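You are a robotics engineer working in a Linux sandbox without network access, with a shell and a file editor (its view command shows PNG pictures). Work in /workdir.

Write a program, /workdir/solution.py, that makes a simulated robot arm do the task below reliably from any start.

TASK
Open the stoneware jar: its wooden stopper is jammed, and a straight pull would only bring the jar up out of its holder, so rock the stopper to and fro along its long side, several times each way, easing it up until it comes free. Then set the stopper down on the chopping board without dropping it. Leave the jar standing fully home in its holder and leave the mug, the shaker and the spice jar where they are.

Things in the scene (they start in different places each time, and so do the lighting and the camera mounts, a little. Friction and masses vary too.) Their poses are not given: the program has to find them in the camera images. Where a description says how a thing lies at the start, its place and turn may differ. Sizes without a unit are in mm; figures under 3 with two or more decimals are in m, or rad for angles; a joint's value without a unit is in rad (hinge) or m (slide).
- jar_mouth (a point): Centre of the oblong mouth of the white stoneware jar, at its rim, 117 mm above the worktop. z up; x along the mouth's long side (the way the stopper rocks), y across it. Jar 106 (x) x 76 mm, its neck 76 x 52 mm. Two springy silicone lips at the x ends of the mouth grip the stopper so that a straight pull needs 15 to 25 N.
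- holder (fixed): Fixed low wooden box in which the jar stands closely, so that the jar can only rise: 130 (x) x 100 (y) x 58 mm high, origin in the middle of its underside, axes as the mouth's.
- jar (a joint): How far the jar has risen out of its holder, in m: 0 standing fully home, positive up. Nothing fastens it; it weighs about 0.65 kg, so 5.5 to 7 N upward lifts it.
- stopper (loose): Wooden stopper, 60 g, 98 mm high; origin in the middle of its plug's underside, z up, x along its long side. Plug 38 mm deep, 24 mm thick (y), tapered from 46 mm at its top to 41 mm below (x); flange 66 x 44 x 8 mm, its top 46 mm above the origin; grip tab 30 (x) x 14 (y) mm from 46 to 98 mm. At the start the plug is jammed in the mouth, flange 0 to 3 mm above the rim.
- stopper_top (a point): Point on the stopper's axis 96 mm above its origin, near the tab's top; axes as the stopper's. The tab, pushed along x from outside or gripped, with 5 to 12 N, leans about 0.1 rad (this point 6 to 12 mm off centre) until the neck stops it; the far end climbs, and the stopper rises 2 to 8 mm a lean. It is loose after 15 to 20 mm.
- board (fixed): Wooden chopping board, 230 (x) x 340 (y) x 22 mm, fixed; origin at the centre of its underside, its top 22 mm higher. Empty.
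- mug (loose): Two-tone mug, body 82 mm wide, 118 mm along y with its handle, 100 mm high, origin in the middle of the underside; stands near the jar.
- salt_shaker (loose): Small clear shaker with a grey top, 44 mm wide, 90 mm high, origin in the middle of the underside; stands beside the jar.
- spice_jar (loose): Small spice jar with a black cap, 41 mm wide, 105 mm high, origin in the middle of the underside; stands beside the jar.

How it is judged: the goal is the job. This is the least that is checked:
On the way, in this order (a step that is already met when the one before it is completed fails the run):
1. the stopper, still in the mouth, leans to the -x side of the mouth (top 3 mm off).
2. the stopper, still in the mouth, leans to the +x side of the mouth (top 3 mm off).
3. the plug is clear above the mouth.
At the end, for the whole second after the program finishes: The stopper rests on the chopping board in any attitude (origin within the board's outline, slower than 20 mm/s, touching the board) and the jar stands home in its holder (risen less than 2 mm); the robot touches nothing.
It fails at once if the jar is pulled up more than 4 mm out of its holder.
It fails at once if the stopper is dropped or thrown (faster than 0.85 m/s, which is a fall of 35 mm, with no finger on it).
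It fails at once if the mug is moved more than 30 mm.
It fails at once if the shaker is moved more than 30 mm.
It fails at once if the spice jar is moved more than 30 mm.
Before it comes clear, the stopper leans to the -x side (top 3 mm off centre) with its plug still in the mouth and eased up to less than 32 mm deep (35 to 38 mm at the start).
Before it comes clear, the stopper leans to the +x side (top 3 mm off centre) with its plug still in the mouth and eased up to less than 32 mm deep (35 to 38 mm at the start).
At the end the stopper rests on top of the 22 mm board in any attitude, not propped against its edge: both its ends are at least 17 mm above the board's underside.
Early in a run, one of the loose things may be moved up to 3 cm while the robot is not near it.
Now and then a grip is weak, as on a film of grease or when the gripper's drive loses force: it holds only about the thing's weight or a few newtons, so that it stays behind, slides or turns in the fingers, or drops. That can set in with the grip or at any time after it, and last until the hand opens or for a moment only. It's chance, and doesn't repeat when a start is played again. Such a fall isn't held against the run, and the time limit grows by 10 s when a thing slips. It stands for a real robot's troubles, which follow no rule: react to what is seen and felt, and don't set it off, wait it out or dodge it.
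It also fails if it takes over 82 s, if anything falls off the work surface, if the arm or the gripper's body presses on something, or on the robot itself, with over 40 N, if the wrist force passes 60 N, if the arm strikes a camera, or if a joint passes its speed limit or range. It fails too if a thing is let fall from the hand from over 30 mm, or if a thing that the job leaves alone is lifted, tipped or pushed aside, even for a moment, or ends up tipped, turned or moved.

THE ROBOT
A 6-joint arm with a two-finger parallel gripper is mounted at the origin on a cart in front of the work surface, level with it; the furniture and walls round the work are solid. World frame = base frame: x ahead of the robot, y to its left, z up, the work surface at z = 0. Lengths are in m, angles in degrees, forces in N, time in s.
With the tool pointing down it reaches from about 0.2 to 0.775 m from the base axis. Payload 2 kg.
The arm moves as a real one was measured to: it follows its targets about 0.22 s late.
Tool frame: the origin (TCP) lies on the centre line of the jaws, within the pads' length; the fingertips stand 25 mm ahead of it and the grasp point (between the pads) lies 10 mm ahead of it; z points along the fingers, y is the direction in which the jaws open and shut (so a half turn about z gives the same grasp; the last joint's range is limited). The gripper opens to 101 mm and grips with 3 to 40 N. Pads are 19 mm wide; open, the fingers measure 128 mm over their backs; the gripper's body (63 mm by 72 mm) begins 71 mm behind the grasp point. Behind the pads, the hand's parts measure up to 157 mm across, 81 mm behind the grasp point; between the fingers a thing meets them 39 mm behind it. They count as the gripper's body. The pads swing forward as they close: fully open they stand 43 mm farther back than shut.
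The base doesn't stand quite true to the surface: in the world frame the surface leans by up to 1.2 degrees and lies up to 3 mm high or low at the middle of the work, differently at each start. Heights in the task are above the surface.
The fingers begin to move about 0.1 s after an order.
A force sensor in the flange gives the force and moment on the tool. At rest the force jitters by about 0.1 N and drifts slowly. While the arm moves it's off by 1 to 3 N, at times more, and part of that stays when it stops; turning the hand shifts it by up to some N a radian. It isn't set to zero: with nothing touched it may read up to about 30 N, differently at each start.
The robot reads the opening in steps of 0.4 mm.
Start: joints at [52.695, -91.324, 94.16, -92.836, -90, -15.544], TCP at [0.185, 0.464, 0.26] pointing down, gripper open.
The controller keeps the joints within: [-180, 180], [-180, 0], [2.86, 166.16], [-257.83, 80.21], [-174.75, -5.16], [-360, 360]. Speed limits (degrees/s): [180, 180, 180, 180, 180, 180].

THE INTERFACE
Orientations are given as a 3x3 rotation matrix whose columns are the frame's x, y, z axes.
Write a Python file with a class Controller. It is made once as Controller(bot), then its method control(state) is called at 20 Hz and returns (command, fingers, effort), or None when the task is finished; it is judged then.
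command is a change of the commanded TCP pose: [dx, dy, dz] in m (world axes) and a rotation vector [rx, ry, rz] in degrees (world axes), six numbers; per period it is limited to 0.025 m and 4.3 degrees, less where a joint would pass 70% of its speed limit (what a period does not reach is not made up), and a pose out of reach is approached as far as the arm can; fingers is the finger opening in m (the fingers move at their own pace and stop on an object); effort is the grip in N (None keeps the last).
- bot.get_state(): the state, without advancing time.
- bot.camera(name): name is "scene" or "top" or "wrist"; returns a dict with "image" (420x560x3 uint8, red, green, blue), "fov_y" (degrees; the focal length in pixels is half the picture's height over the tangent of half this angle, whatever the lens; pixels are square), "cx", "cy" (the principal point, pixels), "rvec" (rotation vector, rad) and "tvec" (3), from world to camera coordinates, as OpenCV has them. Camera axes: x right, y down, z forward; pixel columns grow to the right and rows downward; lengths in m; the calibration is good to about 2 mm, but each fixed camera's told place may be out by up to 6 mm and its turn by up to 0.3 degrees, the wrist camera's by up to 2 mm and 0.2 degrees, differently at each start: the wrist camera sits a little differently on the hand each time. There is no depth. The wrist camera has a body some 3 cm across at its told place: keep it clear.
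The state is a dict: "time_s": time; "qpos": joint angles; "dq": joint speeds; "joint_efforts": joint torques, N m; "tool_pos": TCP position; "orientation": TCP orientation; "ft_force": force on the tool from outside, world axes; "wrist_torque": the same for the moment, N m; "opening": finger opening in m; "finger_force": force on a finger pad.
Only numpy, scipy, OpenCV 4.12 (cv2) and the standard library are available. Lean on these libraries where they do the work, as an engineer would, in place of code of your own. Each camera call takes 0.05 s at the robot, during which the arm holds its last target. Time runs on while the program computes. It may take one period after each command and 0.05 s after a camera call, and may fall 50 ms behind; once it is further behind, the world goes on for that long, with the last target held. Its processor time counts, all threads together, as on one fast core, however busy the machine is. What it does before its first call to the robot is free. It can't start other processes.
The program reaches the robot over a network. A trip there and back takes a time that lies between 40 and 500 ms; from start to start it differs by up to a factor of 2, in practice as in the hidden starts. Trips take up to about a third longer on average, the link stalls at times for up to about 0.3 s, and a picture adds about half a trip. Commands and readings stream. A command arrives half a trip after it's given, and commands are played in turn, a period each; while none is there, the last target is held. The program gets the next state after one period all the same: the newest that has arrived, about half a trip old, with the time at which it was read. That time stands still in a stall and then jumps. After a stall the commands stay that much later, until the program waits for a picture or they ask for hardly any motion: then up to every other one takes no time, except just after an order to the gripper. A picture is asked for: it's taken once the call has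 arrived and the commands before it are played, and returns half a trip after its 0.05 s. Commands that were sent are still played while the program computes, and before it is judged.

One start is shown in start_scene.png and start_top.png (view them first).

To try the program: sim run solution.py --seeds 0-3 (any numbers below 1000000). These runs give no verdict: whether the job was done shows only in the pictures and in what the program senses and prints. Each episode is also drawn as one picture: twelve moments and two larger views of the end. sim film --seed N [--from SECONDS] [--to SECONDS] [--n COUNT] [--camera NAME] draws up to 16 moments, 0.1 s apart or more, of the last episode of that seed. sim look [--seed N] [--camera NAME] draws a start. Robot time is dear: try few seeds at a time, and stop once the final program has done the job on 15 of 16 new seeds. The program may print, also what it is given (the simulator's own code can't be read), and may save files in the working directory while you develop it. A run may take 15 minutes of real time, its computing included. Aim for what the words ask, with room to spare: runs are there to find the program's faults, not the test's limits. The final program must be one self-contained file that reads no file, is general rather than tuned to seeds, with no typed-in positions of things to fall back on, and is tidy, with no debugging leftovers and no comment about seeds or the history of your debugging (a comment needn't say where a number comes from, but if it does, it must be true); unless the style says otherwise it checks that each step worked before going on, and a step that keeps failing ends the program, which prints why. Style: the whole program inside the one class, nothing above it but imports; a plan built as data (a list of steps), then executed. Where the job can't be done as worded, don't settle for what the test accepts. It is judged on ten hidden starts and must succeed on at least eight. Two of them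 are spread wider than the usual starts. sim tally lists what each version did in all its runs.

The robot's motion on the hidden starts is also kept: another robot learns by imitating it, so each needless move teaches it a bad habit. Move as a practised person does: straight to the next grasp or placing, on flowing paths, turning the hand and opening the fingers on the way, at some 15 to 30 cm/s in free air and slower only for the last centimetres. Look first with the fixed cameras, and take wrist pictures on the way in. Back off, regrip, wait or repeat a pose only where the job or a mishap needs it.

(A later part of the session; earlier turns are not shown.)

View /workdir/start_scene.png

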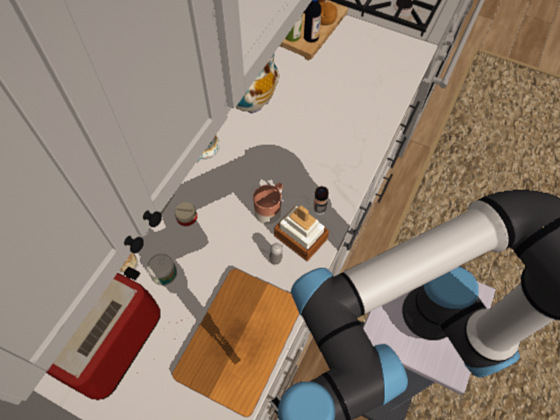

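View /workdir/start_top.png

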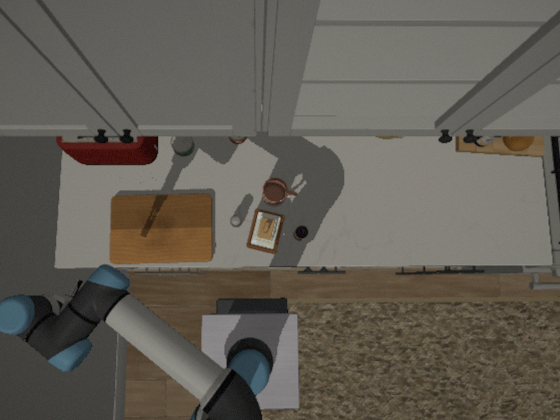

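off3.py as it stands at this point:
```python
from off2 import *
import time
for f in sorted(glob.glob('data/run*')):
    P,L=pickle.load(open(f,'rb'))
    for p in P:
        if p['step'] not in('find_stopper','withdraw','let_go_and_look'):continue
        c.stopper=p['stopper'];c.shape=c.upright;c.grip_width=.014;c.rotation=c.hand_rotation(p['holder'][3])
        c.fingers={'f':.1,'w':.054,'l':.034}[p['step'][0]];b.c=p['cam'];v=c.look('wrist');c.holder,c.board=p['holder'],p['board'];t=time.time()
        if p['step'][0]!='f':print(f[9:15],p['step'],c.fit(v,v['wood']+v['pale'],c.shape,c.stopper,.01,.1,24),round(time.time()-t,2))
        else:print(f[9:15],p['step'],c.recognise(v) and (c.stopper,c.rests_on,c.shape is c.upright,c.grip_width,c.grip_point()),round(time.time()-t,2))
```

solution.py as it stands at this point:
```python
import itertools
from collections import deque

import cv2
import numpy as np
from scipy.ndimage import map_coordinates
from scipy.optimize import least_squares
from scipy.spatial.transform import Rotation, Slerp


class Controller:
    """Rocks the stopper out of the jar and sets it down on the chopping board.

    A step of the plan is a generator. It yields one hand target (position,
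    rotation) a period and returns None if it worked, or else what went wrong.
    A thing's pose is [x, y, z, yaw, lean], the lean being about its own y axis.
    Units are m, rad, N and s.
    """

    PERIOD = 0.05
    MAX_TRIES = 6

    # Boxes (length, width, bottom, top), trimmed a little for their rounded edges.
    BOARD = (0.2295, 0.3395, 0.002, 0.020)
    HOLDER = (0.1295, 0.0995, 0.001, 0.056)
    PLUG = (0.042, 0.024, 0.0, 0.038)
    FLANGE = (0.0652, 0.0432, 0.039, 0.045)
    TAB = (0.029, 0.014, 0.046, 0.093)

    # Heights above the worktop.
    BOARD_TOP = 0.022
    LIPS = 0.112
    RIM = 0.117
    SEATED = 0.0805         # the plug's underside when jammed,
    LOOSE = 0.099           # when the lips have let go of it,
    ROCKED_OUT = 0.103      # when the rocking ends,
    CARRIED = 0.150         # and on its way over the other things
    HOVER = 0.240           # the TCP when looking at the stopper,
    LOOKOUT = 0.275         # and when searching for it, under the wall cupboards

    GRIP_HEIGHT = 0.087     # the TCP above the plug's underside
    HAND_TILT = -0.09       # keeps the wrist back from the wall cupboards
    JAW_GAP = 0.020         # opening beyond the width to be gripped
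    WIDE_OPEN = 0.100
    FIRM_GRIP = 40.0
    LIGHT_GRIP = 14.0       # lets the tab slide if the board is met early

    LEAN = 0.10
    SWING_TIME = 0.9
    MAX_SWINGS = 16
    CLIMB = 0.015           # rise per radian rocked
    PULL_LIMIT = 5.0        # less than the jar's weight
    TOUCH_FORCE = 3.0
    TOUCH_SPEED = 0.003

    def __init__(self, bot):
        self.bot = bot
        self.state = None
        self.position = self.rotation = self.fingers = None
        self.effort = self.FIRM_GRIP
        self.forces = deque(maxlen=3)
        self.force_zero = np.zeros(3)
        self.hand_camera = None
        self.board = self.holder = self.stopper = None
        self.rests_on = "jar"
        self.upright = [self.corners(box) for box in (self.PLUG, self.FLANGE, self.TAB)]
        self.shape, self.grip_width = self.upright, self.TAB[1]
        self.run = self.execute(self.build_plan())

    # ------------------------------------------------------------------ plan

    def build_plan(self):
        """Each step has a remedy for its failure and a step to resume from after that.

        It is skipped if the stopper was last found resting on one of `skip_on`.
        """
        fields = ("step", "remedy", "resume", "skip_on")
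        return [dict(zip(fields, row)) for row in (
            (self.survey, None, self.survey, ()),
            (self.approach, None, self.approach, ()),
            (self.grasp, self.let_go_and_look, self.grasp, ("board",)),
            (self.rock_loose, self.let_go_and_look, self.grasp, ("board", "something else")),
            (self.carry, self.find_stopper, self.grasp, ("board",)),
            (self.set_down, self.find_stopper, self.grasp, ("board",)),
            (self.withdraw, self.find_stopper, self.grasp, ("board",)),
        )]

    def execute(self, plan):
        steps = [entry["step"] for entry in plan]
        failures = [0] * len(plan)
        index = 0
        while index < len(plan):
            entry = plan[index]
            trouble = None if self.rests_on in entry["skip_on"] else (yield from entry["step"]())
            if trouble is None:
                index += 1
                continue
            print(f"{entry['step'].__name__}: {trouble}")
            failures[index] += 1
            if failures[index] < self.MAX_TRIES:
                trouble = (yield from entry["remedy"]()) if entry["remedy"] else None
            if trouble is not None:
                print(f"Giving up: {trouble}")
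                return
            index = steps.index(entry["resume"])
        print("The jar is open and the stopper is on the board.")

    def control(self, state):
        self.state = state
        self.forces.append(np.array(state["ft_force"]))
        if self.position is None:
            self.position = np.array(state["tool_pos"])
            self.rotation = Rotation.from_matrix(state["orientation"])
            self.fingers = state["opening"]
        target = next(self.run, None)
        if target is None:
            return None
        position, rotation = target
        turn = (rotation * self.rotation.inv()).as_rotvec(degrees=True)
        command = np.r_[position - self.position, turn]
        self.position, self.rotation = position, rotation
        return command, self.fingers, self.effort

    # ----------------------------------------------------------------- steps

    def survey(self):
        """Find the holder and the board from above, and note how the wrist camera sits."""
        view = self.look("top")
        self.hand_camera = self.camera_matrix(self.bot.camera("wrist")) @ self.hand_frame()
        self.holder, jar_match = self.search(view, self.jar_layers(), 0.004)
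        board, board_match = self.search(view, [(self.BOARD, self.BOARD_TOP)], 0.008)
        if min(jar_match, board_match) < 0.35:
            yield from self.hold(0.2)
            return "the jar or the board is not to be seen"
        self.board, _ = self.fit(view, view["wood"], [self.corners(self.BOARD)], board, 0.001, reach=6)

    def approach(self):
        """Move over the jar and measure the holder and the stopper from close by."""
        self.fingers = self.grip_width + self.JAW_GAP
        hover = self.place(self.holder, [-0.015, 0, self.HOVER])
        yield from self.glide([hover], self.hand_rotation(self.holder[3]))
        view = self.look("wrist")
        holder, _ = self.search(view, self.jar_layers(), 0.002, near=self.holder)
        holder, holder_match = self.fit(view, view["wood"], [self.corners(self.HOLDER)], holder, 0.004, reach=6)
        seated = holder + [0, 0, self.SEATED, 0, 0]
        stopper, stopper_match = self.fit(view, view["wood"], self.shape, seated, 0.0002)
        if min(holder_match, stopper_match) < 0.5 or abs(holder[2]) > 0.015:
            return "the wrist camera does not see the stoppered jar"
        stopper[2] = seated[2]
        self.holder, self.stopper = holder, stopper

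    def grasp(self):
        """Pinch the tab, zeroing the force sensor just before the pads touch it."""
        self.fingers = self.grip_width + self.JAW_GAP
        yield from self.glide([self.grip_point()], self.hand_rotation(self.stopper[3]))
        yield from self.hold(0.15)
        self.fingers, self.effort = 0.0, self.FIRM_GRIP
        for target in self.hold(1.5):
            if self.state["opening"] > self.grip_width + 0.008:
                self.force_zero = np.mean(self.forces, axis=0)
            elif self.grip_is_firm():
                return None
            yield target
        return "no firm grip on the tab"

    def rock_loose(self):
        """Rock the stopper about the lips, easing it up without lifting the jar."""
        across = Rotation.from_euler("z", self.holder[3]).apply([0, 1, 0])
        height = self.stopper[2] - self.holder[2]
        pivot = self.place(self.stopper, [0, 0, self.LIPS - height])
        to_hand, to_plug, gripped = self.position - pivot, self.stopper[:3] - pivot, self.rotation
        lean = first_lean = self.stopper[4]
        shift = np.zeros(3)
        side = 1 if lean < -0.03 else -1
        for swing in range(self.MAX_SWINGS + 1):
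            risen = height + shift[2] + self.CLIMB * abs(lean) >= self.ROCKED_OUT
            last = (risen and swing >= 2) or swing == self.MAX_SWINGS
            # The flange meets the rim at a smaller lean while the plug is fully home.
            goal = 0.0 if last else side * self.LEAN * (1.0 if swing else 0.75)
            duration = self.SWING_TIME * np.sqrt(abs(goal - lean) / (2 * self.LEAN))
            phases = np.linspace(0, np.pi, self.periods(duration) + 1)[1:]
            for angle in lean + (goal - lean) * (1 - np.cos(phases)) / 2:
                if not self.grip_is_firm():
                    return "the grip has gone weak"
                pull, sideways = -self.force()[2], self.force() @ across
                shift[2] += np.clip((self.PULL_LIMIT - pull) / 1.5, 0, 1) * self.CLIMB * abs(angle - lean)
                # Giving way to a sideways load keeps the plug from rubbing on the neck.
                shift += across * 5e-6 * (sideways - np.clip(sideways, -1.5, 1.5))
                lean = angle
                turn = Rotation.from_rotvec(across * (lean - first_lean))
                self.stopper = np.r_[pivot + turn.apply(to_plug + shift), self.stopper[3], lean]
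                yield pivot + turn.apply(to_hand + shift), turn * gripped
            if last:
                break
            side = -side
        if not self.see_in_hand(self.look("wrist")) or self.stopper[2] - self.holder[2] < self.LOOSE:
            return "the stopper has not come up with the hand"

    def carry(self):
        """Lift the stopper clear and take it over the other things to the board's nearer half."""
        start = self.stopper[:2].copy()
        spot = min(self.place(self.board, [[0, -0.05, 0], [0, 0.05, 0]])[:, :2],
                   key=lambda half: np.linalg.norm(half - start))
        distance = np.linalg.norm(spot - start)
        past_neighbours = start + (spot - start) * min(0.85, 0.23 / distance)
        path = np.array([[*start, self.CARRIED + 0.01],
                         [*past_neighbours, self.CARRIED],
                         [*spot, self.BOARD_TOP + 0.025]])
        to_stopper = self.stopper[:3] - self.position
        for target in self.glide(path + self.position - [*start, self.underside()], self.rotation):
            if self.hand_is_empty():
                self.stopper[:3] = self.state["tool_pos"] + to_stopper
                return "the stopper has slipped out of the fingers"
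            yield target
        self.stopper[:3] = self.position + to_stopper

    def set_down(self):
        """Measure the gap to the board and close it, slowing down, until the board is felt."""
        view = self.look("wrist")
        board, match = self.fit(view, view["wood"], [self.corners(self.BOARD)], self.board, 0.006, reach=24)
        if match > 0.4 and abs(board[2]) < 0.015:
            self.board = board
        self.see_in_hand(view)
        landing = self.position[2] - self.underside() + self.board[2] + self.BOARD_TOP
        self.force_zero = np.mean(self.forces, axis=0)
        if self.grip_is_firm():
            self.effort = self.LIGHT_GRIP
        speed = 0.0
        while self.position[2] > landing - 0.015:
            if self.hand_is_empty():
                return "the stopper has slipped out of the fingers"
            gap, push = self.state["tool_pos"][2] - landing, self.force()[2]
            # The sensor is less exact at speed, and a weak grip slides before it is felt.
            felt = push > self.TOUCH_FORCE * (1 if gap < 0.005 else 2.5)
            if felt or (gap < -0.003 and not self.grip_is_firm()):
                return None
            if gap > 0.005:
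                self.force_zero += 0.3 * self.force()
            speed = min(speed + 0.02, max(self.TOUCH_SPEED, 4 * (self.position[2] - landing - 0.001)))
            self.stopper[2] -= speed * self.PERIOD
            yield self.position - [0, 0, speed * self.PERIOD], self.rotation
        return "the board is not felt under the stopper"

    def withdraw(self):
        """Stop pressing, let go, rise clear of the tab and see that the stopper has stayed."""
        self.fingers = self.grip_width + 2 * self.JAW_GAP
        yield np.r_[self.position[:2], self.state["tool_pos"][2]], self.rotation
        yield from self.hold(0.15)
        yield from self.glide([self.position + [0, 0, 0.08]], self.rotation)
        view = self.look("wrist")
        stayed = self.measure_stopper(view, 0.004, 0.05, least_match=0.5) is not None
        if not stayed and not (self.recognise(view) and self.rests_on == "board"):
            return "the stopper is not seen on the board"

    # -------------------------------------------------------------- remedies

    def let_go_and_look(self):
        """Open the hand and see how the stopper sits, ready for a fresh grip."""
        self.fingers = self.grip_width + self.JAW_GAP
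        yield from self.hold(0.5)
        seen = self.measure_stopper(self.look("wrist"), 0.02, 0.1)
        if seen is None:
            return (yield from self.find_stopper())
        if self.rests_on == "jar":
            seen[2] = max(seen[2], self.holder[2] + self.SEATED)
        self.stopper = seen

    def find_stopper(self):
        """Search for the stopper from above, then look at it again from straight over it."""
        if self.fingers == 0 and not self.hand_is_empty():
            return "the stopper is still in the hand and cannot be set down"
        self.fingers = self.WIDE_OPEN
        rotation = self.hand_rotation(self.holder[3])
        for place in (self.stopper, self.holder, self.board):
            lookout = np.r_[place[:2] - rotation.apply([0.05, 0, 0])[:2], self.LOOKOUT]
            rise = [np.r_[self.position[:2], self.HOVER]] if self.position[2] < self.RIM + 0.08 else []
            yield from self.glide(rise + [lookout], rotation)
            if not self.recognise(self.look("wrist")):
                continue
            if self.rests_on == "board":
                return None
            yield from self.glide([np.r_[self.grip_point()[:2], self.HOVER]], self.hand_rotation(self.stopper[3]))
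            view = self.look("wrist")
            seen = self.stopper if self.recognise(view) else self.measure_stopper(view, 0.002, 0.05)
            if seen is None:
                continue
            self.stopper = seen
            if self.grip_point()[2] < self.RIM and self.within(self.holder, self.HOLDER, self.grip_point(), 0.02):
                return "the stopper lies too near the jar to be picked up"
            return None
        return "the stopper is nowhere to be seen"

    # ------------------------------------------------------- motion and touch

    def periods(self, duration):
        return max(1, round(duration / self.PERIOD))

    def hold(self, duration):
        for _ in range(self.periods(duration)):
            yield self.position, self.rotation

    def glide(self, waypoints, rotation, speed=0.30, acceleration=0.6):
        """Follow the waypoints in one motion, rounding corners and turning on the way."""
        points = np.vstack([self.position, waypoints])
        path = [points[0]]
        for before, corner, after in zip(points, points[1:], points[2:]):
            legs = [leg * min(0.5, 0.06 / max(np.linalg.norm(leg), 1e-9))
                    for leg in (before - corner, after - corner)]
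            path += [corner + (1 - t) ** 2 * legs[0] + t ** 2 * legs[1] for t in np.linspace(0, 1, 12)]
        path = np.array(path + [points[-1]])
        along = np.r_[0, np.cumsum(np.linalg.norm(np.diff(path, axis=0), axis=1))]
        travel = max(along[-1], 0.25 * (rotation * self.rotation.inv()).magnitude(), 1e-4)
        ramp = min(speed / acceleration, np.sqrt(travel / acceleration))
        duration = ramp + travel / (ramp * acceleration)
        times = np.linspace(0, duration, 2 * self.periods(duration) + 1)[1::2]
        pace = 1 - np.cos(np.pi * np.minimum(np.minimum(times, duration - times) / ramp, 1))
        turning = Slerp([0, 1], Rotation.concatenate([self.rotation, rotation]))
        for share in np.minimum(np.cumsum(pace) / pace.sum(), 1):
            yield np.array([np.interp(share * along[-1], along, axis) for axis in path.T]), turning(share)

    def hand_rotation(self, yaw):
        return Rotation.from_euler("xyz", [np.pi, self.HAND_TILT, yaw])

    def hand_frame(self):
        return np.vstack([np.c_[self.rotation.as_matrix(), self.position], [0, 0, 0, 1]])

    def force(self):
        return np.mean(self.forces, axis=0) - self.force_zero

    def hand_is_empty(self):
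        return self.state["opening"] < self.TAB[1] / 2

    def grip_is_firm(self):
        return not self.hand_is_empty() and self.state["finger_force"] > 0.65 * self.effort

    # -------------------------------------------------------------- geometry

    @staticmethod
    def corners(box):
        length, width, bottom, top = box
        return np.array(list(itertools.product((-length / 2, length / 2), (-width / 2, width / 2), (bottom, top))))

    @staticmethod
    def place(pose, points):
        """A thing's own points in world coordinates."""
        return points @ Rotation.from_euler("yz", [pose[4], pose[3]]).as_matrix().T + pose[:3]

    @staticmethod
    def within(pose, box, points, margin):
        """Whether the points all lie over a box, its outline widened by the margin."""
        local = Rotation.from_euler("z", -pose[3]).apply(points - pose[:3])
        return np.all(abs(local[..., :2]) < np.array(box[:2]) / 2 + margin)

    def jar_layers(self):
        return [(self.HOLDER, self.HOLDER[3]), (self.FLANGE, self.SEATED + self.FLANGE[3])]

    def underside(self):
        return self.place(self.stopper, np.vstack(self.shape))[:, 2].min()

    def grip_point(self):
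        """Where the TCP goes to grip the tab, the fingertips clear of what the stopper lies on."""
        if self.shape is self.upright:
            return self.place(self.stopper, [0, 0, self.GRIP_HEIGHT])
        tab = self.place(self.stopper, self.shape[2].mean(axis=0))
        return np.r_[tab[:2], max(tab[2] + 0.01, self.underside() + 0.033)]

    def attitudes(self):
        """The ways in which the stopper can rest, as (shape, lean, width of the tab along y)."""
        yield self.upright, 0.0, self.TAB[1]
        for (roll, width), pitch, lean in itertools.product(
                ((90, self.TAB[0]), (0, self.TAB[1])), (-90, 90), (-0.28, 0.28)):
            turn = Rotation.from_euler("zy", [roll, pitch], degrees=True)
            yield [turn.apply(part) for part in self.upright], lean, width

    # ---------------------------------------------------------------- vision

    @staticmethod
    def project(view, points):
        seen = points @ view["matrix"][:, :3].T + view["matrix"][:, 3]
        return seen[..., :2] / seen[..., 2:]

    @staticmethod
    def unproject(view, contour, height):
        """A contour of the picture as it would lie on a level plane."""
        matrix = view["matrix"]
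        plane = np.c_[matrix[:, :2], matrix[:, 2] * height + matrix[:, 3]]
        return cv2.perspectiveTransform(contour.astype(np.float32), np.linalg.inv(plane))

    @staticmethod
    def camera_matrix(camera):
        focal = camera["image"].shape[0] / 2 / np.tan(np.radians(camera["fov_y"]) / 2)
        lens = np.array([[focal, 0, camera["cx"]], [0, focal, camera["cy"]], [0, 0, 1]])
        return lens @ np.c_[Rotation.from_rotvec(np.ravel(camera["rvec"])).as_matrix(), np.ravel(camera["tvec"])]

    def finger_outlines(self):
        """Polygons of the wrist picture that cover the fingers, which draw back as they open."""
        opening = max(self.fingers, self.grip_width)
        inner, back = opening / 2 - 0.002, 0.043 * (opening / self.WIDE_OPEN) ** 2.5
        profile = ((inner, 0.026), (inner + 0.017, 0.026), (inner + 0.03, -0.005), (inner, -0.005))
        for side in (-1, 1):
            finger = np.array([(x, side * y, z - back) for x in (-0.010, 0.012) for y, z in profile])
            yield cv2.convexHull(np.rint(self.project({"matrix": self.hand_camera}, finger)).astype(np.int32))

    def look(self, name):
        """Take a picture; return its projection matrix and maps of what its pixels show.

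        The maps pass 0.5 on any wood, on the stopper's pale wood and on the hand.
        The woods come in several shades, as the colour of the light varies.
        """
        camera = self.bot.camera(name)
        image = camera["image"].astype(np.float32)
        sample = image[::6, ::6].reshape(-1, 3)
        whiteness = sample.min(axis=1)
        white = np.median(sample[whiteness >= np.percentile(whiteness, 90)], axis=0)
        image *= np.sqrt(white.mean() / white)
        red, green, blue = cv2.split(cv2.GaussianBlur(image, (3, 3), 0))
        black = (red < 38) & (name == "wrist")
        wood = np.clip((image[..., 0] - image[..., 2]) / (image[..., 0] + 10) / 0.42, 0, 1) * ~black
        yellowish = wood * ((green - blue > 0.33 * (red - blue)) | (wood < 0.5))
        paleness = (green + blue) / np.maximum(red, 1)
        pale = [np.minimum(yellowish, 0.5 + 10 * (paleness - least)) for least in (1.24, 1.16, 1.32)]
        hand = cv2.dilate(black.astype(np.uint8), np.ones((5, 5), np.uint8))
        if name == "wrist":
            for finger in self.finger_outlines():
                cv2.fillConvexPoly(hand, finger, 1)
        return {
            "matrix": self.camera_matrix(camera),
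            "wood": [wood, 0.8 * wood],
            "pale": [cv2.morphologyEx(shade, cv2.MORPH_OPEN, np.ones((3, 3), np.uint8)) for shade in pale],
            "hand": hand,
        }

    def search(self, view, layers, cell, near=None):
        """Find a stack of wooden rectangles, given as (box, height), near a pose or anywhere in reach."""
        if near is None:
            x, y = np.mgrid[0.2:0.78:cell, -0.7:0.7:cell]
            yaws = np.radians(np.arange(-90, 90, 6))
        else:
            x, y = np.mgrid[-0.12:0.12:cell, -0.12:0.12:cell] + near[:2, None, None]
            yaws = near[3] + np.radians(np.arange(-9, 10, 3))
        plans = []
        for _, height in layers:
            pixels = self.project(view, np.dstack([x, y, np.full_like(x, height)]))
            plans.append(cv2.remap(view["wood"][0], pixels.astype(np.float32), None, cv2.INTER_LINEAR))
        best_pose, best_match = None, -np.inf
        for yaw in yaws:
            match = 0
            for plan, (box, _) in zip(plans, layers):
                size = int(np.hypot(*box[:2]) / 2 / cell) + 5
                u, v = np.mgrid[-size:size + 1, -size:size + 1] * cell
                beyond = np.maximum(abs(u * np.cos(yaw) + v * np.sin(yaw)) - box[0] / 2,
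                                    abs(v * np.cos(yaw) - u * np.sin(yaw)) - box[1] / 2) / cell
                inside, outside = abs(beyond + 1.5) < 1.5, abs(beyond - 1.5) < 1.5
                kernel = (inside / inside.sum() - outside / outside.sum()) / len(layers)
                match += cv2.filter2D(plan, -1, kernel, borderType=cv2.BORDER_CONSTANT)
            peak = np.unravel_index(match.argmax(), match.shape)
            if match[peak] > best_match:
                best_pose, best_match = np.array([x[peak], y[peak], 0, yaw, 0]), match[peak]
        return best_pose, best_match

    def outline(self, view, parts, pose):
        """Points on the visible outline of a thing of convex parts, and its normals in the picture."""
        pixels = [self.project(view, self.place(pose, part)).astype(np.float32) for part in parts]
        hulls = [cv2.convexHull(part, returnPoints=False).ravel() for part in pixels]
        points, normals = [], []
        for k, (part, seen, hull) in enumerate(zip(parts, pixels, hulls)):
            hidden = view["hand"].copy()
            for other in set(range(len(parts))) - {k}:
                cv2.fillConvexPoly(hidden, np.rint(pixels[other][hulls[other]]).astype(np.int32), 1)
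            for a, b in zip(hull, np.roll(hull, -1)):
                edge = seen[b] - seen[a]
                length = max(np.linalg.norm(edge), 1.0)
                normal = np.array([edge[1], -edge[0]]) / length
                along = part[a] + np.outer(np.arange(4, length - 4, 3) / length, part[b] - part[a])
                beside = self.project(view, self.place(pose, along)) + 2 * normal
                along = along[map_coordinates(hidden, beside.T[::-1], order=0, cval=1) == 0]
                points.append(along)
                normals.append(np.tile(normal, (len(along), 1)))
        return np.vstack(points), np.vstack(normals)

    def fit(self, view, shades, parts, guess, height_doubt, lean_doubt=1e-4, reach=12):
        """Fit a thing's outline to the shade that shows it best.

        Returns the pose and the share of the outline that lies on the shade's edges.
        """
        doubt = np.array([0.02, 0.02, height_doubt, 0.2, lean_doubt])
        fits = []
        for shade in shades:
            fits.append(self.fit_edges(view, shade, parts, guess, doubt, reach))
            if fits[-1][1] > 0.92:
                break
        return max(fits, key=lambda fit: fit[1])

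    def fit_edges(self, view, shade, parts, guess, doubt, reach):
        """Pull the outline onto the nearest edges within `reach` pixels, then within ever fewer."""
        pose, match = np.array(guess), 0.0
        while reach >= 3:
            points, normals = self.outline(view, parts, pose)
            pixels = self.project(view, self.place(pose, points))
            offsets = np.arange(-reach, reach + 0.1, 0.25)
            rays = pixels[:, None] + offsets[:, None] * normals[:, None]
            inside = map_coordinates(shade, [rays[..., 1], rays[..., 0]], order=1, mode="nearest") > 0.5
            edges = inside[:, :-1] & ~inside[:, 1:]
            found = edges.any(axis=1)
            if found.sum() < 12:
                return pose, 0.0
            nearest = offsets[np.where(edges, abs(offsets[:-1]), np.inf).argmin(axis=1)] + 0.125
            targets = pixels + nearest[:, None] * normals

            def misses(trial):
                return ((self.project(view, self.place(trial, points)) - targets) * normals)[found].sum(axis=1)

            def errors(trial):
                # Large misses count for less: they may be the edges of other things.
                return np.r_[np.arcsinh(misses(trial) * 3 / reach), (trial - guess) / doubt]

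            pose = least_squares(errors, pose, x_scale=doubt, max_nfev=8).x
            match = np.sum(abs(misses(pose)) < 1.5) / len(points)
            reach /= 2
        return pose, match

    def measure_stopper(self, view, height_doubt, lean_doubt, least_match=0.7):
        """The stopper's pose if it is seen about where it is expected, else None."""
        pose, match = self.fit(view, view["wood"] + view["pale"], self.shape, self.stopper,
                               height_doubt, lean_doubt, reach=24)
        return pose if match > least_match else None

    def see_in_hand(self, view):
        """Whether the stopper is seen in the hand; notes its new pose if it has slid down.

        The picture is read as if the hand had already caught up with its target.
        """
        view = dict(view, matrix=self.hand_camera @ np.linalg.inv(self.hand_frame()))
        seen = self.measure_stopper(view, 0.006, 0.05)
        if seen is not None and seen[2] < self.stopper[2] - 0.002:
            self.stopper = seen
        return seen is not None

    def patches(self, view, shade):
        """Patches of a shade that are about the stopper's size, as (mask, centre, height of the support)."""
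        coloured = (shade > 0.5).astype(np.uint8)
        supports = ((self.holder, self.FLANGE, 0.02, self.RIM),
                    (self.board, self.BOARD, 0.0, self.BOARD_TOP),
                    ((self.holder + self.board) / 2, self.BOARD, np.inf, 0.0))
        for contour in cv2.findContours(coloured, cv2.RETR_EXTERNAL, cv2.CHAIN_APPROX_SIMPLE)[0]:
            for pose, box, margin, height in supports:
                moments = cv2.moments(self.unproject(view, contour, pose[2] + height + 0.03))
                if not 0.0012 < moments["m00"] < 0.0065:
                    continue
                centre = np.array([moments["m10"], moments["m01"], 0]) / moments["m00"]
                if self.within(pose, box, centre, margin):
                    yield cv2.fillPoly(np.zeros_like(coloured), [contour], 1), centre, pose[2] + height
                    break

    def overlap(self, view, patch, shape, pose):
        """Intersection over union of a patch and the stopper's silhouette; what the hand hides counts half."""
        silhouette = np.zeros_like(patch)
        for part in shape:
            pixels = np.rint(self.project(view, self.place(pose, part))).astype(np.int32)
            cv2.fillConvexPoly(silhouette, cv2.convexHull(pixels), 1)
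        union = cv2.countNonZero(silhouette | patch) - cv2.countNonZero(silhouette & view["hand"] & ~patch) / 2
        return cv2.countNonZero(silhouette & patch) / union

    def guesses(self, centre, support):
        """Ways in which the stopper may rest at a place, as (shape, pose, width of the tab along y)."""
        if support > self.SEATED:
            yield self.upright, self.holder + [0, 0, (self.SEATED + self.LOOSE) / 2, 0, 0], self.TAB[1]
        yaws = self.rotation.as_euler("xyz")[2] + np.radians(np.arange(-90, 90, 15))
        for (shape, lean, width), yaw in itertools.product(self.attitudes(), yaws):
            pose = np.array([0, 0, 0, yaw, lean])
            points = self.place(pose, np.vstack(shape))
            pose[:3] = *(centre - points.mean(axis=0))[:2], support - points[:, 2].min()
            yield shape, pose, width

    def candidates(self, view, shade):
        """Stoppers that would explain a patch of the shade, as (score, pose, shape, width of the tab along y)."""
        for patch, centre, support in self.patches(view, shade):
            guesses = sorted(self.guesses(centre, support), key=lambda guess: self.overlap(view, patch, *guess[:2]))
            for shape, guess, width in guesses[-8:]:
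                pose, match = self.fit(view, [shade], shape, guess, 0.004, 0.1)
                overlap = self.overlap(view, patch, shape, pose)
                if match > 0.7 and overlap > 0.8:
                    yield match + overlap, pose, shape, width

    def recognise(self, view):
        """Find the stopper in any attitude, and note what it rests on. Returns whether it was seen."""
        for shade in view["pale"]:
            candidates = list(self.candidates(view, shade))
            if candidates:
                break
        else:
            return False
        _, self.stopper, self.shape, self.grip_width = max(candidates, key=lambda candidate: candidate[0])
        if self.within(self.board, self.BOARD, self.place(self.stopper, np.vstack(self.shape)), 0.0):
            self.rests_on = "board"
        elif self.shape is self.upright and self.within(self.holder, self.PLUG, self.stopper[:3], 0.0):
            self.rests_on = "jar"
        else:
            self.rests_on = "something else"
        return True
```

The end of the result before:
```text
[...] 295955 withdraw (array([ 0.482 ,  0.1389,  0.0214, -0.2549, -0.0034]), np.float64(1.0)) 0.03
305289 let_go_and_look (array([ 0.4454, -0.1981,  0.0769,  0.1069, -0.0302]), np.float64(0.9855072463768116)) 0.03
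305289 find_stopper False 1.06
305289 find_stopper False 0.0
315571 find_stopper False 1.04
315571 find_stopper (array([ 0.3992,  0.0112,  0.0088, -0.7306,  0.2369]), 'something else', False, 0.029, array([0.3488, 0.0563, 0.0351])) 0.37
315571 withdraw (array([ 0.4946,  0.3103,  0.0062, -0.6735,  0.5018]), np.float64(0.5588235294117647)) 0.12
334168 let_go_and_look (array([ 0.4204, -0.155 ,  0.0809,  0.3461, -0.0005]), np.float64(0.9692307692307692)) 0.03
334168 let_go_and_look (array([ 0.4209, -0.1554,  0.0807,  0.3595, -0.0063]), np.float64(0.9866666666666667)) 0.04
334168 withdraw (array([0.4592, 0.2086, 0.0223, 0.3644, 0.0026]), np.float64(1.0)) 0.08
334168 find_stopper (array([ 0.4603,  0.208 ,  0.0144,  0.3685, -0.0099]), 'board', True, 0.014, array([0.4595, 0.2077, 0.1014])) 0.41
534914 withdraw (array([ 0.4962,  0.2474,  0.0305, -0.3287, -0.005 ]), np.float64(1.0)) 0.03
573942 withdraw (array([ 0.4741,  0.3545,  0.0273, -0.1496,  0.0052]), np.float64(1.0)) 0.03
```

```bash
cd /workdir; sed -i 's/if match > 0.7 and overlap > 0.8:/if match > 0.62 and overlap > 0.78:/' solution.py; python3 off3.py | grep '305289 f\|315571 f'; cat solution.py dbg_tail.py > dbg.py; sim run dbg.py --seeds 10-15 | grep -v 'drawn\|printed\|survey\|grasp\|approach $'
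```

```text
305289 find_stopper False 0.84
305289 find_stopper False 0.01
315571 find_stopper False 1.18
315571 find_stopper (array([ 0.3992,  0.0112,  0.0088, -0.7306,  0.2369]), 'something else', False, 0.029, array([0.3488, 0.0563, 0.0351])) 0.41
seed 10: ran (21.27 s, 0.13 s of it while the program computed)
  peaks (forces smoothed over 0.04 s; joint_speed as a share of its limit): {'wrist_N': 15.54, 'joint_speed': 0.34}
    key 425147
       search 0.57   search 0.76   fit 1 [0.4668 0.3162 0.0002 0.1582 0.    ] 1.0 dz 0.2
       search 0.76   fit 1 [ 0.4134 -0.3531 -0.0001 -0.4212  0.    ] 1.0 dz -0.1
       fit 3 [ 0.4142 -0.3536  0.0804 -0.4189  0.    ] 1.0 dz 0.0
       fit 3 [ 0.4185 -0.3543  0.1018 -0.4225 -0.1068] 0.91 dz -1.8
    13.2 rock_loose F [-3.4 -2.5 -4.1] [1.5 1.  6.5] ff 34.50 35.97
    16.3 carry F [-3.4 -2.8 -3.6] [1.8 1.1 1.9] ff 35.19 35.20
       fit 1 [0.4646 0.3146 0.0047 0.1608 0.    ] 0.94 dz 4.5
       fit 3 [ 0.474   0.2686  0.0473 -0.4324  0.0229] 0.98 dz 0.3
    18.6 set_down F [-2.4 -1.4 -1.4] [0.9 1.5 4.5] ff 14.91 35.20 gap at touch -0.4
       fit 3 [ 0.4754  0.2687  0.025  -0.4121  0.0047] 1.0 dz 0.1
    19.6 withdraw F [-6.5 -1.5 -1. ] [ 1.1  1.1 15. ] ff 0.00 16.81
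    The jar is open and the stopper is on the board.
seed 11: ran (19.51 s, 0.16 s of it while the program computed)
  peaks (forces smoothed over 0.04 s; joint_speed as a share of its limit): {'wrist_N': 23.66, 'joint_speed': 0.34}
    key 389167
       search 0.63   search 0.82   fit 1 [ 0.4474  0.2153 -0.0003 -0.0642  0.    ] 1.0 dz -0.3
       search 0.74   fit 1 [ 0.4079 -0.2657 -0.0031 -0.5709 -0.    ] 1.0 dz -3.1
       fit 3 [ 0.4075 -0.2649  0.0774 -0.5726 -0.    ] 1.0 dz -0.0
       fit 3 [ 0.4063 -0.2634  0.1013 -0.5718  0.0031] 1.0 dz 0.6
    12.8 rock_loose F [-1.8 -1.7 -3. ] [ 9.9 13.8 14.2] ff 33.42 35.92
    15.3 carry F [-1.7 -2.  -3.3] [2.1 2.5 1.2] ff 35.05 35.08
       fit 1 [ 0.4552  0.2184 -0.0064 -0.068  -0.    ] 0.89 dz -6.1
       fit 3 [ 0.4416  0.1667  0.0476 -0.5757  0.021 ] 0.98 dz 0.6
    16.9 set_down F [-2.1 -1.4 -1.2] [1.3 1.2 6. ] ff 14.84 35.08 gap at touch 3.0
       fit 3 [ 0.4435  0.1664  0.0178 -0.572  -0.0135] 1.0 dz 1.2
    17.8 withdraw F [-7.2 -0.9 -0.9] [ 2.   2.3 24.3] ff 0.00 18.22
    The jar is open and the stopper is on the board.
seed 12: ran (19.27 s, 0.23 s of it while the program computed)
  peaks (forces smoothed over 0.04 s; joint_speed as a share of its limit): {'wrist_N': 12.97, 'joint_speed': 0.26}
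    key 538567
       search 0.71   search 0.77   fit 1 [ 0.5099  0.3079 -0.0004 -0.251  -0.    ] 0.97 dz -0.4
       search 0.79   fit 1 [ 0.4709 -0.082   0.0016 -0.3887 -0.    ] 1.0 dz 1.6
       fit 3 [ 0.4697 -0.0814  0.0821 -0.3913 -0.    ] 1.0 dz 0.0
       fit 3 [ 0.4696 -0.0813  0.1056 -0.3917 -0.0225] 1.0 dz 0.2
    12.3 rock_loose F [-3.5 -2.4 -3.6] [3.  2.4 7.4] ff 34.22 36.40
    14.5 carry F [-2.2 -2.9 -2.3] [2.6 0.4 2.7] ff 35.34 35.36
       fit 1 [ 0.5086  0.304  -0.0009 -0.2528 -0.    ] 0.84 dz -0.5
       fit 3 [ 0.4974  0.2601  0.0505 -0.401   0.0002] 1.0 dz 3.5
    16.7 set_down F [-1.3 -1.6 -0.9] [1.  1.9 4.1] ff 14.75 35.35 gap at touch 0.3
       fit 3 [ 0.4993  0.26    0.0238 -0.392  -0.0247] 1.0 dz 3.8
    17.6 withdraw F [-4.5 -1.  -1.1] [ 1.2  0.5 13.8] ff 0.00 16.54
    The jar is open and the stopper is on the board.
seed 13: ran (20.1 s, 0.25 s of it while the program computed)
  peaks (forces smoothed over 0.04 s; joint_speed as a share of its limit): {'wrist_N': 11.11, 'joint_speed': 0.33}
    key 177220
       search 0.67   search 0.88   fit 1 [ 0.4552  0.3642  0.0002 -0.1096 -0.    ] 1.0 dz 0.2
       search 0.73   fit 1 [ 0.4015 -0.2322  0.0015 -0.2889  0.    ] 1.0 dz 1.5
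       fit 3 [ 0.4021 -0.2321  0.0819 -0.2882  0.    ] 1.0 dz -0.1
       fit 3 [ 0.4013 -0.2325  0.104  -0.2858  0.0004] 0.93 dz -0.9
    12.7 rock_loose F [-1.6 -1.  -5. ] [2.9 6.9 8.7] ff 31.31 36.81
    15.6 carry F [-1.3 -2.2 -3.9] [2.2 2.5 0.9] ff 35.89 35.93
       fit 1 [ 0.449   0.3601  0.0043 -0.1092  0.    ] 0.88 dz 4.1
       fit 3 [ 0.4492  0.3142  0.0485 -0.3002  0.0095] 0.98 dz 1.5
    17.5 set_down F [-1.1 -1.  -0.5] [0.9 0.8 2.9] ff 14.36 35.92 gap at touch 0.7
       fit 3 [ 0.4504  0.3139  0.0299 -0.2826  0.0072] 1.0 dz 4.2
    18.4 withdraw F [-3.8 -0.5 -1.1] [ 0.2  2.3 11.7] ff 0.00 16.17
    The jar is open and the stopper is on the board.
seed 14: ran (20.0 s, 0.14 s of it while the program computed)
  peaks (forces smoothed over 0.04 s; joint_speed as a share of its limit): {'wrist_N': 11.95, 'joint_speed': 0.32}
    key 188361
       search 0.65   search 0.81   fit 1 [ 0.4476  0.3451 -0.0003  0.1285  0.    ] 1.0 dz -0.3
       search 0.59   fit 1 [ 0.4072 -0.1551  0.0002  0.4281 -0.    ] 0.99 dz 0.2
       fit 3 [ 0.4063 -0.1545  0.0807  0.4287 -0.    ] 1.0 dz -0.0
       fit 3 [ 0.4096 -0.1534  0.1026  0.4389 -0.0861] 0.92 dz -0.7
    12.3 rock_loose F [-3.  -1.9 -6.6] [2.2 2.7 5.3] ff 34.37 36.30
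    14.7 carry F [-1.9 -3.  -2.5] [1.9 1.8 0.7] ff 35.69 35.70
       fit 1 [ 0.4511  0.3374 -0.0027  0.1203 -0.    ] 0.82 dz -2.4
       fit 3 [ 0.4537  0.2945  0.0449  0.4368 -0.0051] 0.96 dz -2.1
    17.4 set_down F [-1.  -1.3 -1. ] [1.3 1.  3.7] ff 14.53 35.69 gap at touch -1.7
       fit 3 [ 0.4559  0.2964  0.0208  0.4231 -0.0158] 1.0 dz 4.3
    18.4 withdraw F [-4.4 -1.7 -1.5] [ 2.2  0.7 12.4] ff 0.00 16.46
    The jar is open and the stopper is on the board.
seed 15: ran (20.87 s, 0.23 s of it while the program computed)
  peaks (forces smoothed over 0.04 s; joint_speed as a share of its limit): {'wrist_N': 10.78, 'joint_speed': 0.33}
    key 238662
       search 0.66   search 0.83   fit 1 [ 0.4527  0.3793  0.0002  0.1397 -0.    ] 1.0 dz 0.2
       search 0.70   fit 1 [ 0.4063 -0.2277 -0.0059 -0.5526 -0.    ] 1.0 dz -5.9
       fit 3 [ 0.4058 -0.2288  0.0745 -0.5506 -0.    ] 1.0 dz -0.0
       fit 3 [ 0.4056 -0.2265  0.0994 -0.5525  0.0029] 1.0 dz 1.6
    12.5 rock_loose F [-3.9 -2.7 -3.1] [2.5 2.2 6.6] ff 34.20 36.31
    15.6 carry F [-2.6 -2.5 -2.6] [1.8 1.4 2.1] ff 35.29 35.36
       fit 1 [ 0.4544  0.3789  0.0053  0.137  -0.    ] 0.8 dz 5.1
       fit 3 [ 0.4588  0.3326  0.0506 -0.5514  0.0305] 0.86 dz 3.6
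    18.3 set_down F [-1.  -1.4 -0.9] [0.9 0.8 3.6] ff 14.77 35.35 gap at touch -1.9
       fit 3 [ 0.4598  0.3322  0.0277 -0.5447  0.0025] 1.0 dz 3.5
    19.2 withdraw F [-3.7 -0.9 -1.3] [ 1.1  1.2 12. ] ff 0.00 16.36
    The jar is open and the stopper is on the board.
6 run
```

```bash
cd /workdir; python3 - <<'E'
s=open('solution.py').read()
def R(a,b,n=1):
    global s
    assert s.count(a)==n,(a,s.count(a))
    s=s.replace(a,b)
R("fits[-1][1] > 0.92","fits[-1][1] > 0.96")
R('''        for target in self.hold(1.5):
            if self.state["opening"] > self.grip_width + 0.008:
                self.force_zero = np.mean(self.forces, axis=0)
            elif self.grip_is_firm():
                return None
''','''        last_open = np.inf
        for target in self.hold(2.5):
            if self.state["opening"] > self.grip_width + 0.008:
                self.force_zero, last_open = np.mean(self.forces, axis=0), self.state["time_s"]
            elif self.grip_is_firm():
                return None
            elif self.state["time_s"] > last_open + 0.3:
                break
''')
R('''            return "the stopper has not come up with the hand"
''','''            return "the stopper has not come up with the hand"
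        if not self.grip_is_firm():
            return "the grip has gone weak"
''')
R('''        camera = self.bot.camera(name)
''','''        camera = self.bot.camera(name)
        self.state = self.bot.get_state()
''')
open('solution.py','w').write(s)
E
awk 'length>120' solution.py; sed -n 1,290p solution.py
```

```bash
cd /workdir; sim run solution.py --seeds 100-115 | grep -v 'printed'
```

```text
import itertools
from collections import deque

import cv2
import numpy as np
from scipy.ndimage import map_coordinates
from scipy.optimize import least_squares
from scipy.spatial.transform import Rotation, Slerp


class Controller:
    """Rocks the stopper out of the jar and sets it down on the chopping board.

    A step of the plan is a generator. It yields one hand target (position,
    rotation) a period and returns None if it worked, or else what went wrong.
    A thing's pose is [x, y, z, yaw, lean], the lean being about its own y axis.
    Units are m, rad, N and s.
    """

    PERIOD = 0.05
    MAX_TRIES = 6

    # Boxes (length, width, bottom, top), trimmed a little for their rounded edges.
    BOARD = (0.2295, 0.3395, 0.002, 0.020)
    HOLDER = (0.1295, 0.0995, 0.001, 0.056)
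    PLUG = (0.042, 0.024, 0.0, 0.038)
    FLANGE = (0.0652, 0.0432, 0.039, 0.045)
    TAB = (0.029, 0.014, 0.046, 0.093)

    # Heights above the worktop.
    BOARD_TOP = 0.022
    LIPS = 0.112
    RIM = 0.117
    SEATED = 0.0805         # the plug's underside when jammed,
    LOOSE = 0.099           # when the lips have let go of it,
    ROCKED_OUT = 0.103      # when the rocking ends,
    CARRIED = 0.150         # and on its way over the other things
    HOVER = 0.240           # the TCP when looking at the stopper,
    LOOKOUT = 0.275         # and when searching for it, under the wall cupboards

    GRIP_HEIGHT = 0.087     # the TCP above the plug's underside
    HAND_TILT = -0.09       # keeps the wrist back from the wall cupboards
    JAW_GAP = 0.020         # opening beyond the width to be gripped
    WIDE_OPEN = 0.100
    FIRM_GRIP = 40.0
    LIGHT_GRIP = 14.0       # lets the tab slide if the board is met early

    LEAN = 0.10
    SWING_TIME = 0.9
    MAX_SWINGS = 16
    CLIMB = 0.015           # rise per radian rocked
    PULL_LIMIT = 5.0        # less than the jar's weight
    TOUCH_FORCE = 3.0
    TOUCH_SPEED = 0.003

    def __init__(self, bot):
        self.bot = bot
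        self.state = None
        self.position = self.rotation = self.fingers = None
        self.effort = self.FIRM_GRIP
        self.forces = deque(maxlen=3)
        self.force_zero = np.zeros(3)
        self.hand_camera = None
        self.board = self.holder = self.stopper = None
        self.rests_on = "jar"
        self.upright = [self.corners(box) for box in (self.PLUG, self.FLANGE, self.TAB)]
        self.shape, self.grip_width = self.upright, self.TAB[1]
        self.run = self.execute(self.build_plan())

    # ------------------------------------------------------------------ plan

    def build_plan(self):
        """Each step has a remedy for its failure and a step to resume from after that.

        It is skipped if the stopper was last found resting on one of `skip_on`.
        """
        fields = ("step", "remedy", "resume", "skip_on")
        return [dict(zip(fields, row)) for row in (
            (self.survey, None, self.survey, ()),
            (self.approach, None, self.approach, ()),
            (self.grasp, self.let_go_and_look, self.grasp, ("board",)),
            (self.rock_loose, self.let_go_and_look, self.grasp, ("board", "something else")),
            (self.carry, self.find_stopper, self.grasp, ("board",)),
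            (self.set_down, self.find_stopper, self.grasp, ("board",)),
            (self.withdraw, self.find_stopper, self.grasp, ("board",)),
        )]

    def execute(self, plan):
        steps = [entry["step"] for entry in plan]
        failures = [0] * len(plan)
        index = 0
        while index < len(plan):
            entry = plan[index]
            trouble = None if self.rests_on in entry["skip_on"] else (yield from entry["step"]())
            if trouble is None:
                index += 1
                continue
            print(f"{entry['step'].__name__}: {trouble}")
            failures[index] += 1
            if failures[index] < self.MAX_TRIES:
                trouble = (yield from entry["remedy"]()) if entry["remedy"] else None
            if trouble is not None:
                print(f"Giving up: {trouble}")
                return
            index = steps.index(entry["resume"])
        print("The jar is open and the stopper is on the board.")

    def control(self, state):
        self.state = state
        self.forces.append(np.array(state["ft_force"]))
        if self.position is None:
            self.position = np.array(state["tool_pos"])
            self.rotation = Rotation.from_matrix(state["orientation"])
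            self.fingers = state["opening"]
        target = next(self.run, None)
        if target is None:
            return None
        position, rotation = target
        turn = (rotation * self.rotation.inv()).as_rotvec(degrees=True)
        command = np.r_[position - self.position, turn]
        self.position, self.rotation = position, rotation
        return command, self.fingers, self.effort

    # ----------------------------------------------------------------- steps

    def survey(self):
        """Find the holder and the board from above, and note how the wrist camera sits."""
        view = self.look("top")
        self.hand_camera = self.camera_matrix(self.bot.camera("wrist")) @ self.hand_frame()
        self.holder, jar_match = self.search(view, self.jar_layers(), 0.004)
        board, board_match = self.search(view, [(self.BOARD, self.BOARD_TOP)], 0.008)
        if min(jar_match, board_match) < 0.35:
            yield from self.hold(0.2)
            return "the jar or the board is not to be seen"
        self.board, _ = self.fit(view, view["wood"], [self.corners(self.BOARD)], board, 0.001, reach=6)

    def approach(self):
        """Move over the jar and measure the holder and the stopper from close by."""
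        self.fingers = self.grip_width + self.JAW_GAP
        hover = self.place(self.holder, [-0.015, 0, self.HOVER])
        yield from self.glide([hover], self.hand_rotation(self.holder[3]))
        view = self.look("wrist")
        holder, _ = self.search(view, self.jar_layers(), 0.002, near=self.holder)
        holder, holder_match = self.fit(view, view["wood"], [self.corners(self.HOLDER)], holder, 0.004, reach=6)
        seated = holder + [0, 0, self.SEATED, 0, 0]
        stopper, stopper_match = self.fit(view, view["wood"], self.shape, seated, 0.0002)
        if min(holder_match, stopper_match) < 0.5 or abs(holder[2]) > 0.015:
            return "the wrist camera does not see the stoppered jar"
        stopper[2] = seated[2]
        self.holder, self.stopper = holder, stopper

    def grasp(self):
        """Pinch the tab, zeroing the force sensor just before the pads touch it."""
        self.fingers = self.grip_width + self.JAW_GAP
        yield from self.glide([self.grip_point()], self.hand_rotation(self.stopper[3]))
        yield from self.hold(0.15)
        self.fingers, self.effort = 0.0, self.FIRM_GRIP
        last_open = np.inf
        for target in self.hold(2.5):
            if self.state["opening"] > self.grip_width + 0.008:
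                self.force_zero, last_open = np.mean(self.forces, axis=0), self.state["time_s"]
            elif self.grip_is_firm():
                return None
            elif self.state["time_s"] > last_open + 0.3:
                break
            yield target
        return "no firm grip on the tab"

    def rock_loose(self):
        """Rock the stopper about the lips, easing it up without lifting the jar."""
        across = Rotation.from_euler("z", self.holder[3]).apply([0, 1, 0])
        height = self.stopper[2] - self.holder[2]
        pivot = self.place(self.stopper, [0, 0, self.LIPS - height])
        to_hand, to_plug, gripped = self.position - pivot, self.stopper[:3] - pivot, self.rotation
        lean = first_lean = self.stopper[4]
        shift = np.zeros(3)
        side = 1 if lean < -0.03 else -1
        for swing in range(self.MAX_SWINGS + 1):
            risen = height + shift[2] + self.CLIMB * abs(lean) >= self.ROCKED_OUT
            last = (risen and swing >= 2) or swing == self.MAX_SWINGS
            # The flange meets the rim at a smaller lean while the plug is fully home.
            goal = 0.0 if last else side * self.LEAN * (1.0 if swing else 0.75)
            duration = self.SWING_TIME * np.sqrt(abs(goal - lean) / (2 * self.LEAN))
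            phases = np.linspace(0, np.pi, self.periods(duration) + 1)[1:]
            for angle in lean + (goal - lean) * (1 - np.cos(phases)) / 2:
                if not self.grip_is_firm():
                    return "the grip has gone weak"
                pull, sideways = -self.force()[2], self.force() @ across
                shift[2] += np.clip((self.PULL_LIMIT - pull) / 1.5, 0, 1) * self.CLIMB * abs(angle - lean)
                # Giving way to a sideways load keeps the plug from rubbing on the neck.
                shift += across * 5e-6 * (sideways - np.clip(sideways, -1.5, 1.5))
                lean = angle
                turn = Rotation.from_rotvec(across * (lean - first_lean))
                self.stopper = np.r_[pivot + turn.apply(to_plug + shift), self.stopper[3], lean]
                yield pivot + turn.apply(to_hand + shift), turn * gripped
            if last:
                break
            side = -side
        if not self.see_in_hand(self.look("wrist")) or self.stopper[2] - self.holder[2] < self.LOOSE:
            return "the stopper has not come up with the hand"
        if not self.grip_is_firm():
            return "the grip has gone weak"

    def carry(self):
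        """Lift the stopper clear and take it over the other things to the board's nearer half."""
        start = self.stopper[:2].copy()
        spot = min(self.place(self.board, [[0, -0.05, 0], [0, 0.05, 0]])[:, :2],
                   key=lambda half: np.linalg.norm(half - start))
        distance = np.linalg.norm(spot - start)
        past_neighbours = start + (spot - start) * min(0.85, 0.23 / distance)
        path = np.array([[*start, self.CARRIED + 0.01],
                         [*past_neighbours, self.CARRIED],
                         [*spot, self.BOARD_TOP + 0.025]])
        to_stopper = self.stopper[:3] - self.position
        for target in self.glide(path + self.position - [*start, self.underside()], self.rotation):
            if self.hand_is_empty():
                self.stopper[:3] = self.state["tool_pos"] + to_stopper
                return "the stopper has slipped out of the fingers"
            yield target
        self.stopper[:3] = self.position + to_stopper

    def set_down(self):
        """Measure the gap to the board and close it, slowing down, until the board is felt."""
        view = self.look("wrist")
        board, match = self.fit(view, view["wood"], [self.corners(self.BOARD)], self.board, 0.006, reach=24)
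        if match > 0.4 and abs(board[2]) < 0.015:
            self.board = board
        self.see_in_hand(view)
        landing = self.position[2] - self.underside() + self.board[2] + self.BOARD_TOP
        self.force_zero = np.mean(self.forces, axis=0)
        if self.grip_is_firm():
            self.effort = self.LIGHT_GRIP
        speed = 0.0
        while self.position[2] > landing - 0.015:
            if self.hand_is_empty():
                return "the stopper has slipped out of the fingers"
            gap, push = self.state["tool_pos"][2] - landing, self.force()[2]
            # The sensor is less exact at speed, and a weak grip slides before it is felt.
            felt = push > self.TOUCH_FORCE * (1 if gap < 0.005 else 2.5)
            if felt or (gap < -0.003 and not self.grip_is_firm()):
                return None
            if gap > 0.005:
                self.force_zero += 0.3 * self.force()
            speed = min(speed + 0.02, max(self.TOUCH_SPEED, 4 * (self.position[2] - landing - 0.001)))
            self.stopper[2] -= speed * self.PERIOD
            yield self.position - [0, 0, speed * self.PERIOD], self.rotation
        return "the board is not felt under the stopper"

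    def withdraw(self):
        """Stop pressing, let go, rise clear of the tab and see that the stopper has stayed."""
        self.fingers = self.grip_width + 2 * self.JAW_GAP
        yield np.r_[self.position[:2], self.state["tool_pos"][2]], self.rotation
        yield from self.hold(0.15)
        yield from self.glide([self.position + [0, 0, 0.08]], self.rotation)
        view = self.look("wrist")
        stayed = self.measure_stopper(view, 0.004, 0.05, least_match=0.5) is not None
        if not stayed and not (self.recognise(view) and self.rests_on == "board"):
            return "the stopper is not seen on the board"

    # -------------------------------------------------------------- remedies

    def let_go_and_look(self):
        """Open the hand and see how the stopper sits, ready for a fresh grip."""
        self.fingers = self.grip_width + self.JAW_GAP
        yield from self.hold(0.5)
        seen = self.measure_stopper(self.look("wrist"), 0.02, 0.1)
        if seen is None:
            return (yield from self.find_stopper())
        if self.rests_on == "jar":
            seen[2] = max(seen[2], self.holder[2] + self.SEATED)
        self.stopper = seen

    def find_stopper(self):
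        """Search for the stopper from above, then look at it again from straight over it."""
        if self.fingers == 0 and not self.hand_is_empty():
            return "the stopper is still in the hand and cannot be set down"
        self.fingers = self.WIDE_OPEN
        rotation = self.hand_rotation(self.holder[3])
        for place in (self.stopper, self.holder, self.board):
            lookout = np.r_[place[:2] - rotation.apply([0.05, 0, 0])[:2], self.LOOKOUT]
            rise = [np.r_[self.position[:2], self.HOVER]] if self.position[2] < self.RIM + 0.08 else []
            yield from self.glide(rise + [lookout], rotation)
            if not self.recognise(self.look("wrist")):
                continue
            if self.rests_on == "board":
                return None
            yield from self.glide([np.r_[self.grip_point()[:2], self.HOVER]], self.hand_rotation(self.stopper[3]))
            view = self.look("wrist")
            seen = self.stopper if self.recognise(view) else self.measure_stopper(view, 0.002, 0.05)
            if seen is None:
```

```text
seed 100: ran (19.18 s, 0.25 s of it while the program computed)
  peaks (forces smoothed over 0.04 s; joint_speed as a share of its limit): {'wrist_N': 10.78, 'joint_speed': 0.32}
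    The jar is open and the stopper is on the board.
seed 101: ran (22.7 s, 0.21 s of it while the program computed)
  peaks (forces smoothed over 0.04 s; joint_speed as a share of its limit): {'wrist_N': 9.57, 'joint_speed': 0.34}
    The jar is open and the stopper is on the board.
seed 102: ran (19.82 s, 0.25 s of it while the program computed)
  peaks (forces smoothed over 0.04 s; joint_speed as a share of its limit): {'wrist_N': 12.54, 'joint_speed': 0.3}
    The jar is open and the stopper is on the board.
seed 103: ran (24.18 s, 0.22 s of it while the program computed)
  peaks (forces smoothed over 0.04 s; joint_speed as a share of its limit): {'wrist_N': 11.5, 'joint_speed': 0.34}
    The jar is open and the stopper is on the board.
seed 104: ran (21.52 s, 0.26 s of it while the program computed)
  peaks (forces smoothed over 0.04 s; joint_speed as a share of its limit): {'wrist_N': 16.68, 'joint_speed': 0.32}
    The jar is open and the stopper is on the board.
seed 105: ran (20.85 s, 0.2 s of it while the program computed)
  peaks (forces smoothed over 0.04 s; joint_speed as a share of its limit): {'wrist_N': 14.07, 'joint_speed': 0.31}
    The jar is open and the stopper is on the board.
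seed 106: ran (22.29 s, 0.33 s of it while the program computed)
  peaks (forces smoothed over 0.04 s; joint_speed as a share of its limit): {'wrist_N': 17.55, 'joint_speed': 0.35}
    The jar is open and the stopper is on the board.
seed 107: ran (23.81 s, 0.22 s of it while the program computed)
  peaks (forces smoothed over 0.04 s; joint_speed as a share of its limit): {'wrist_N': 9.17, 'joint_speed': 0.36}
    The jar is open and the stopper is on the board.
seed 108: ran (20.44 s, 0.33 s of it while the program computed)
  peaks (forces smoothed over 0.04 s; joint_speed as a share of its limit): {'wrist_N': 15.61, 'joint_speed': 0.28}
    The jar is open and the stopper is on the board.
seed 109: ran (19.16 s, 0.13 s of it while the program computed)
  peaks (forces smoothed over 0.04 s; joint_speed as a share of its limit): {'wrist_N': 24.9, 'joint_speed': 0.29}
    The jar is open and the stopper is on the board.
seed 110: ran (20.62 s, 0.17 s of it while the program computed)
  peaks (forces smoothed over 0.04 s; joint_speed as a share of its limit): {'wrist_N': 18.36, 'joint_speed': 0.34}
    The jar is open and the stopper is on the board.
seed 111: ran (23.09 s, 0.35 s of it while the program computed)
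  peaks (forces smoothed over 0.04 s; joint_speed as a share of its limit): {'wrist_N': 15.08, 'joint_speed': 0.37}
    The jar is open and the stopper is on the board.
seed 112: ran (20.52 s, 0.29 s of it while the program computed)
  peaks (forces smoothed over 0.04 s; joint_speed as a share of its limit): {'wrist_N': 16.09, 'joint_speed': 0.28}
    The jar is open and the stopper is on the board.
seed 113: ran (20.77 s, 0.43 s of it while the program computed)
  peaks (forces smoothed over 0.04 s; joint_speed as a share of its limit): {'wrist_N': 12.16, 'joint_speed': 0.35}
    The jar is open and the stopper is on the board.
seed 114: ran (25.37 s, 0.16 s of it while the program computed)
  peaks (forces smoothed over 0.04 s; joint_speed as a share of its limit): {'wrist_N': 5.18, 'joint_speed': 0.36}
    The jar is open and the stopper is on the board.
seed 115: ran (20.45 s, 0.35 s of it while the program computed)
  peaks (forces smoothed over 0.04 s; joint_speed as a share of its limit): {'wrist_N': 5.9, 'joint_speed': 0.33}
    The jar is open and the stopper is on the board.
seed 100 drawn, picture: /workdir/pics/film_57_100.png
seed 101 drawn, picture: /workdir/pics/film_57_101.png
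seed 102 drawn, picture: /workdir/pics/film_57_102.png
seed 103 drawn, picture: /workdir/pics/film_57_103.png
seed 104 drawn, picture: /workdir/pics/film_57_104.png
seed 105 drawn, picture: /workdir/pics/film_57_105.png
seed 106 drawn, picture: /workdir/pics/film_57_106.png
seed 107 drawn, picture: /workdir/pics/film_57_107.png
seed 108 drawn, picture: /workdir/pics/film_57_108.png
seed 109 drawn, picture: /workdir/pics/film_57_109.png
seed 110 drawn, picture: /workdir/pics/film_57_110.png
seed 111 drawn, picture: /workdir/pics/film_57_111.png
seed 112 drawn, picture: /workdir/pics/film_57_112.png
seed 113 drawn, picture: /workdir/pics/film_57_113.png
seed 114 drawn, picture: /workdir/pics/film_57_114.png
seed 115 drawn, picture: /workdir/pics/film_57_115.png
16 run
```

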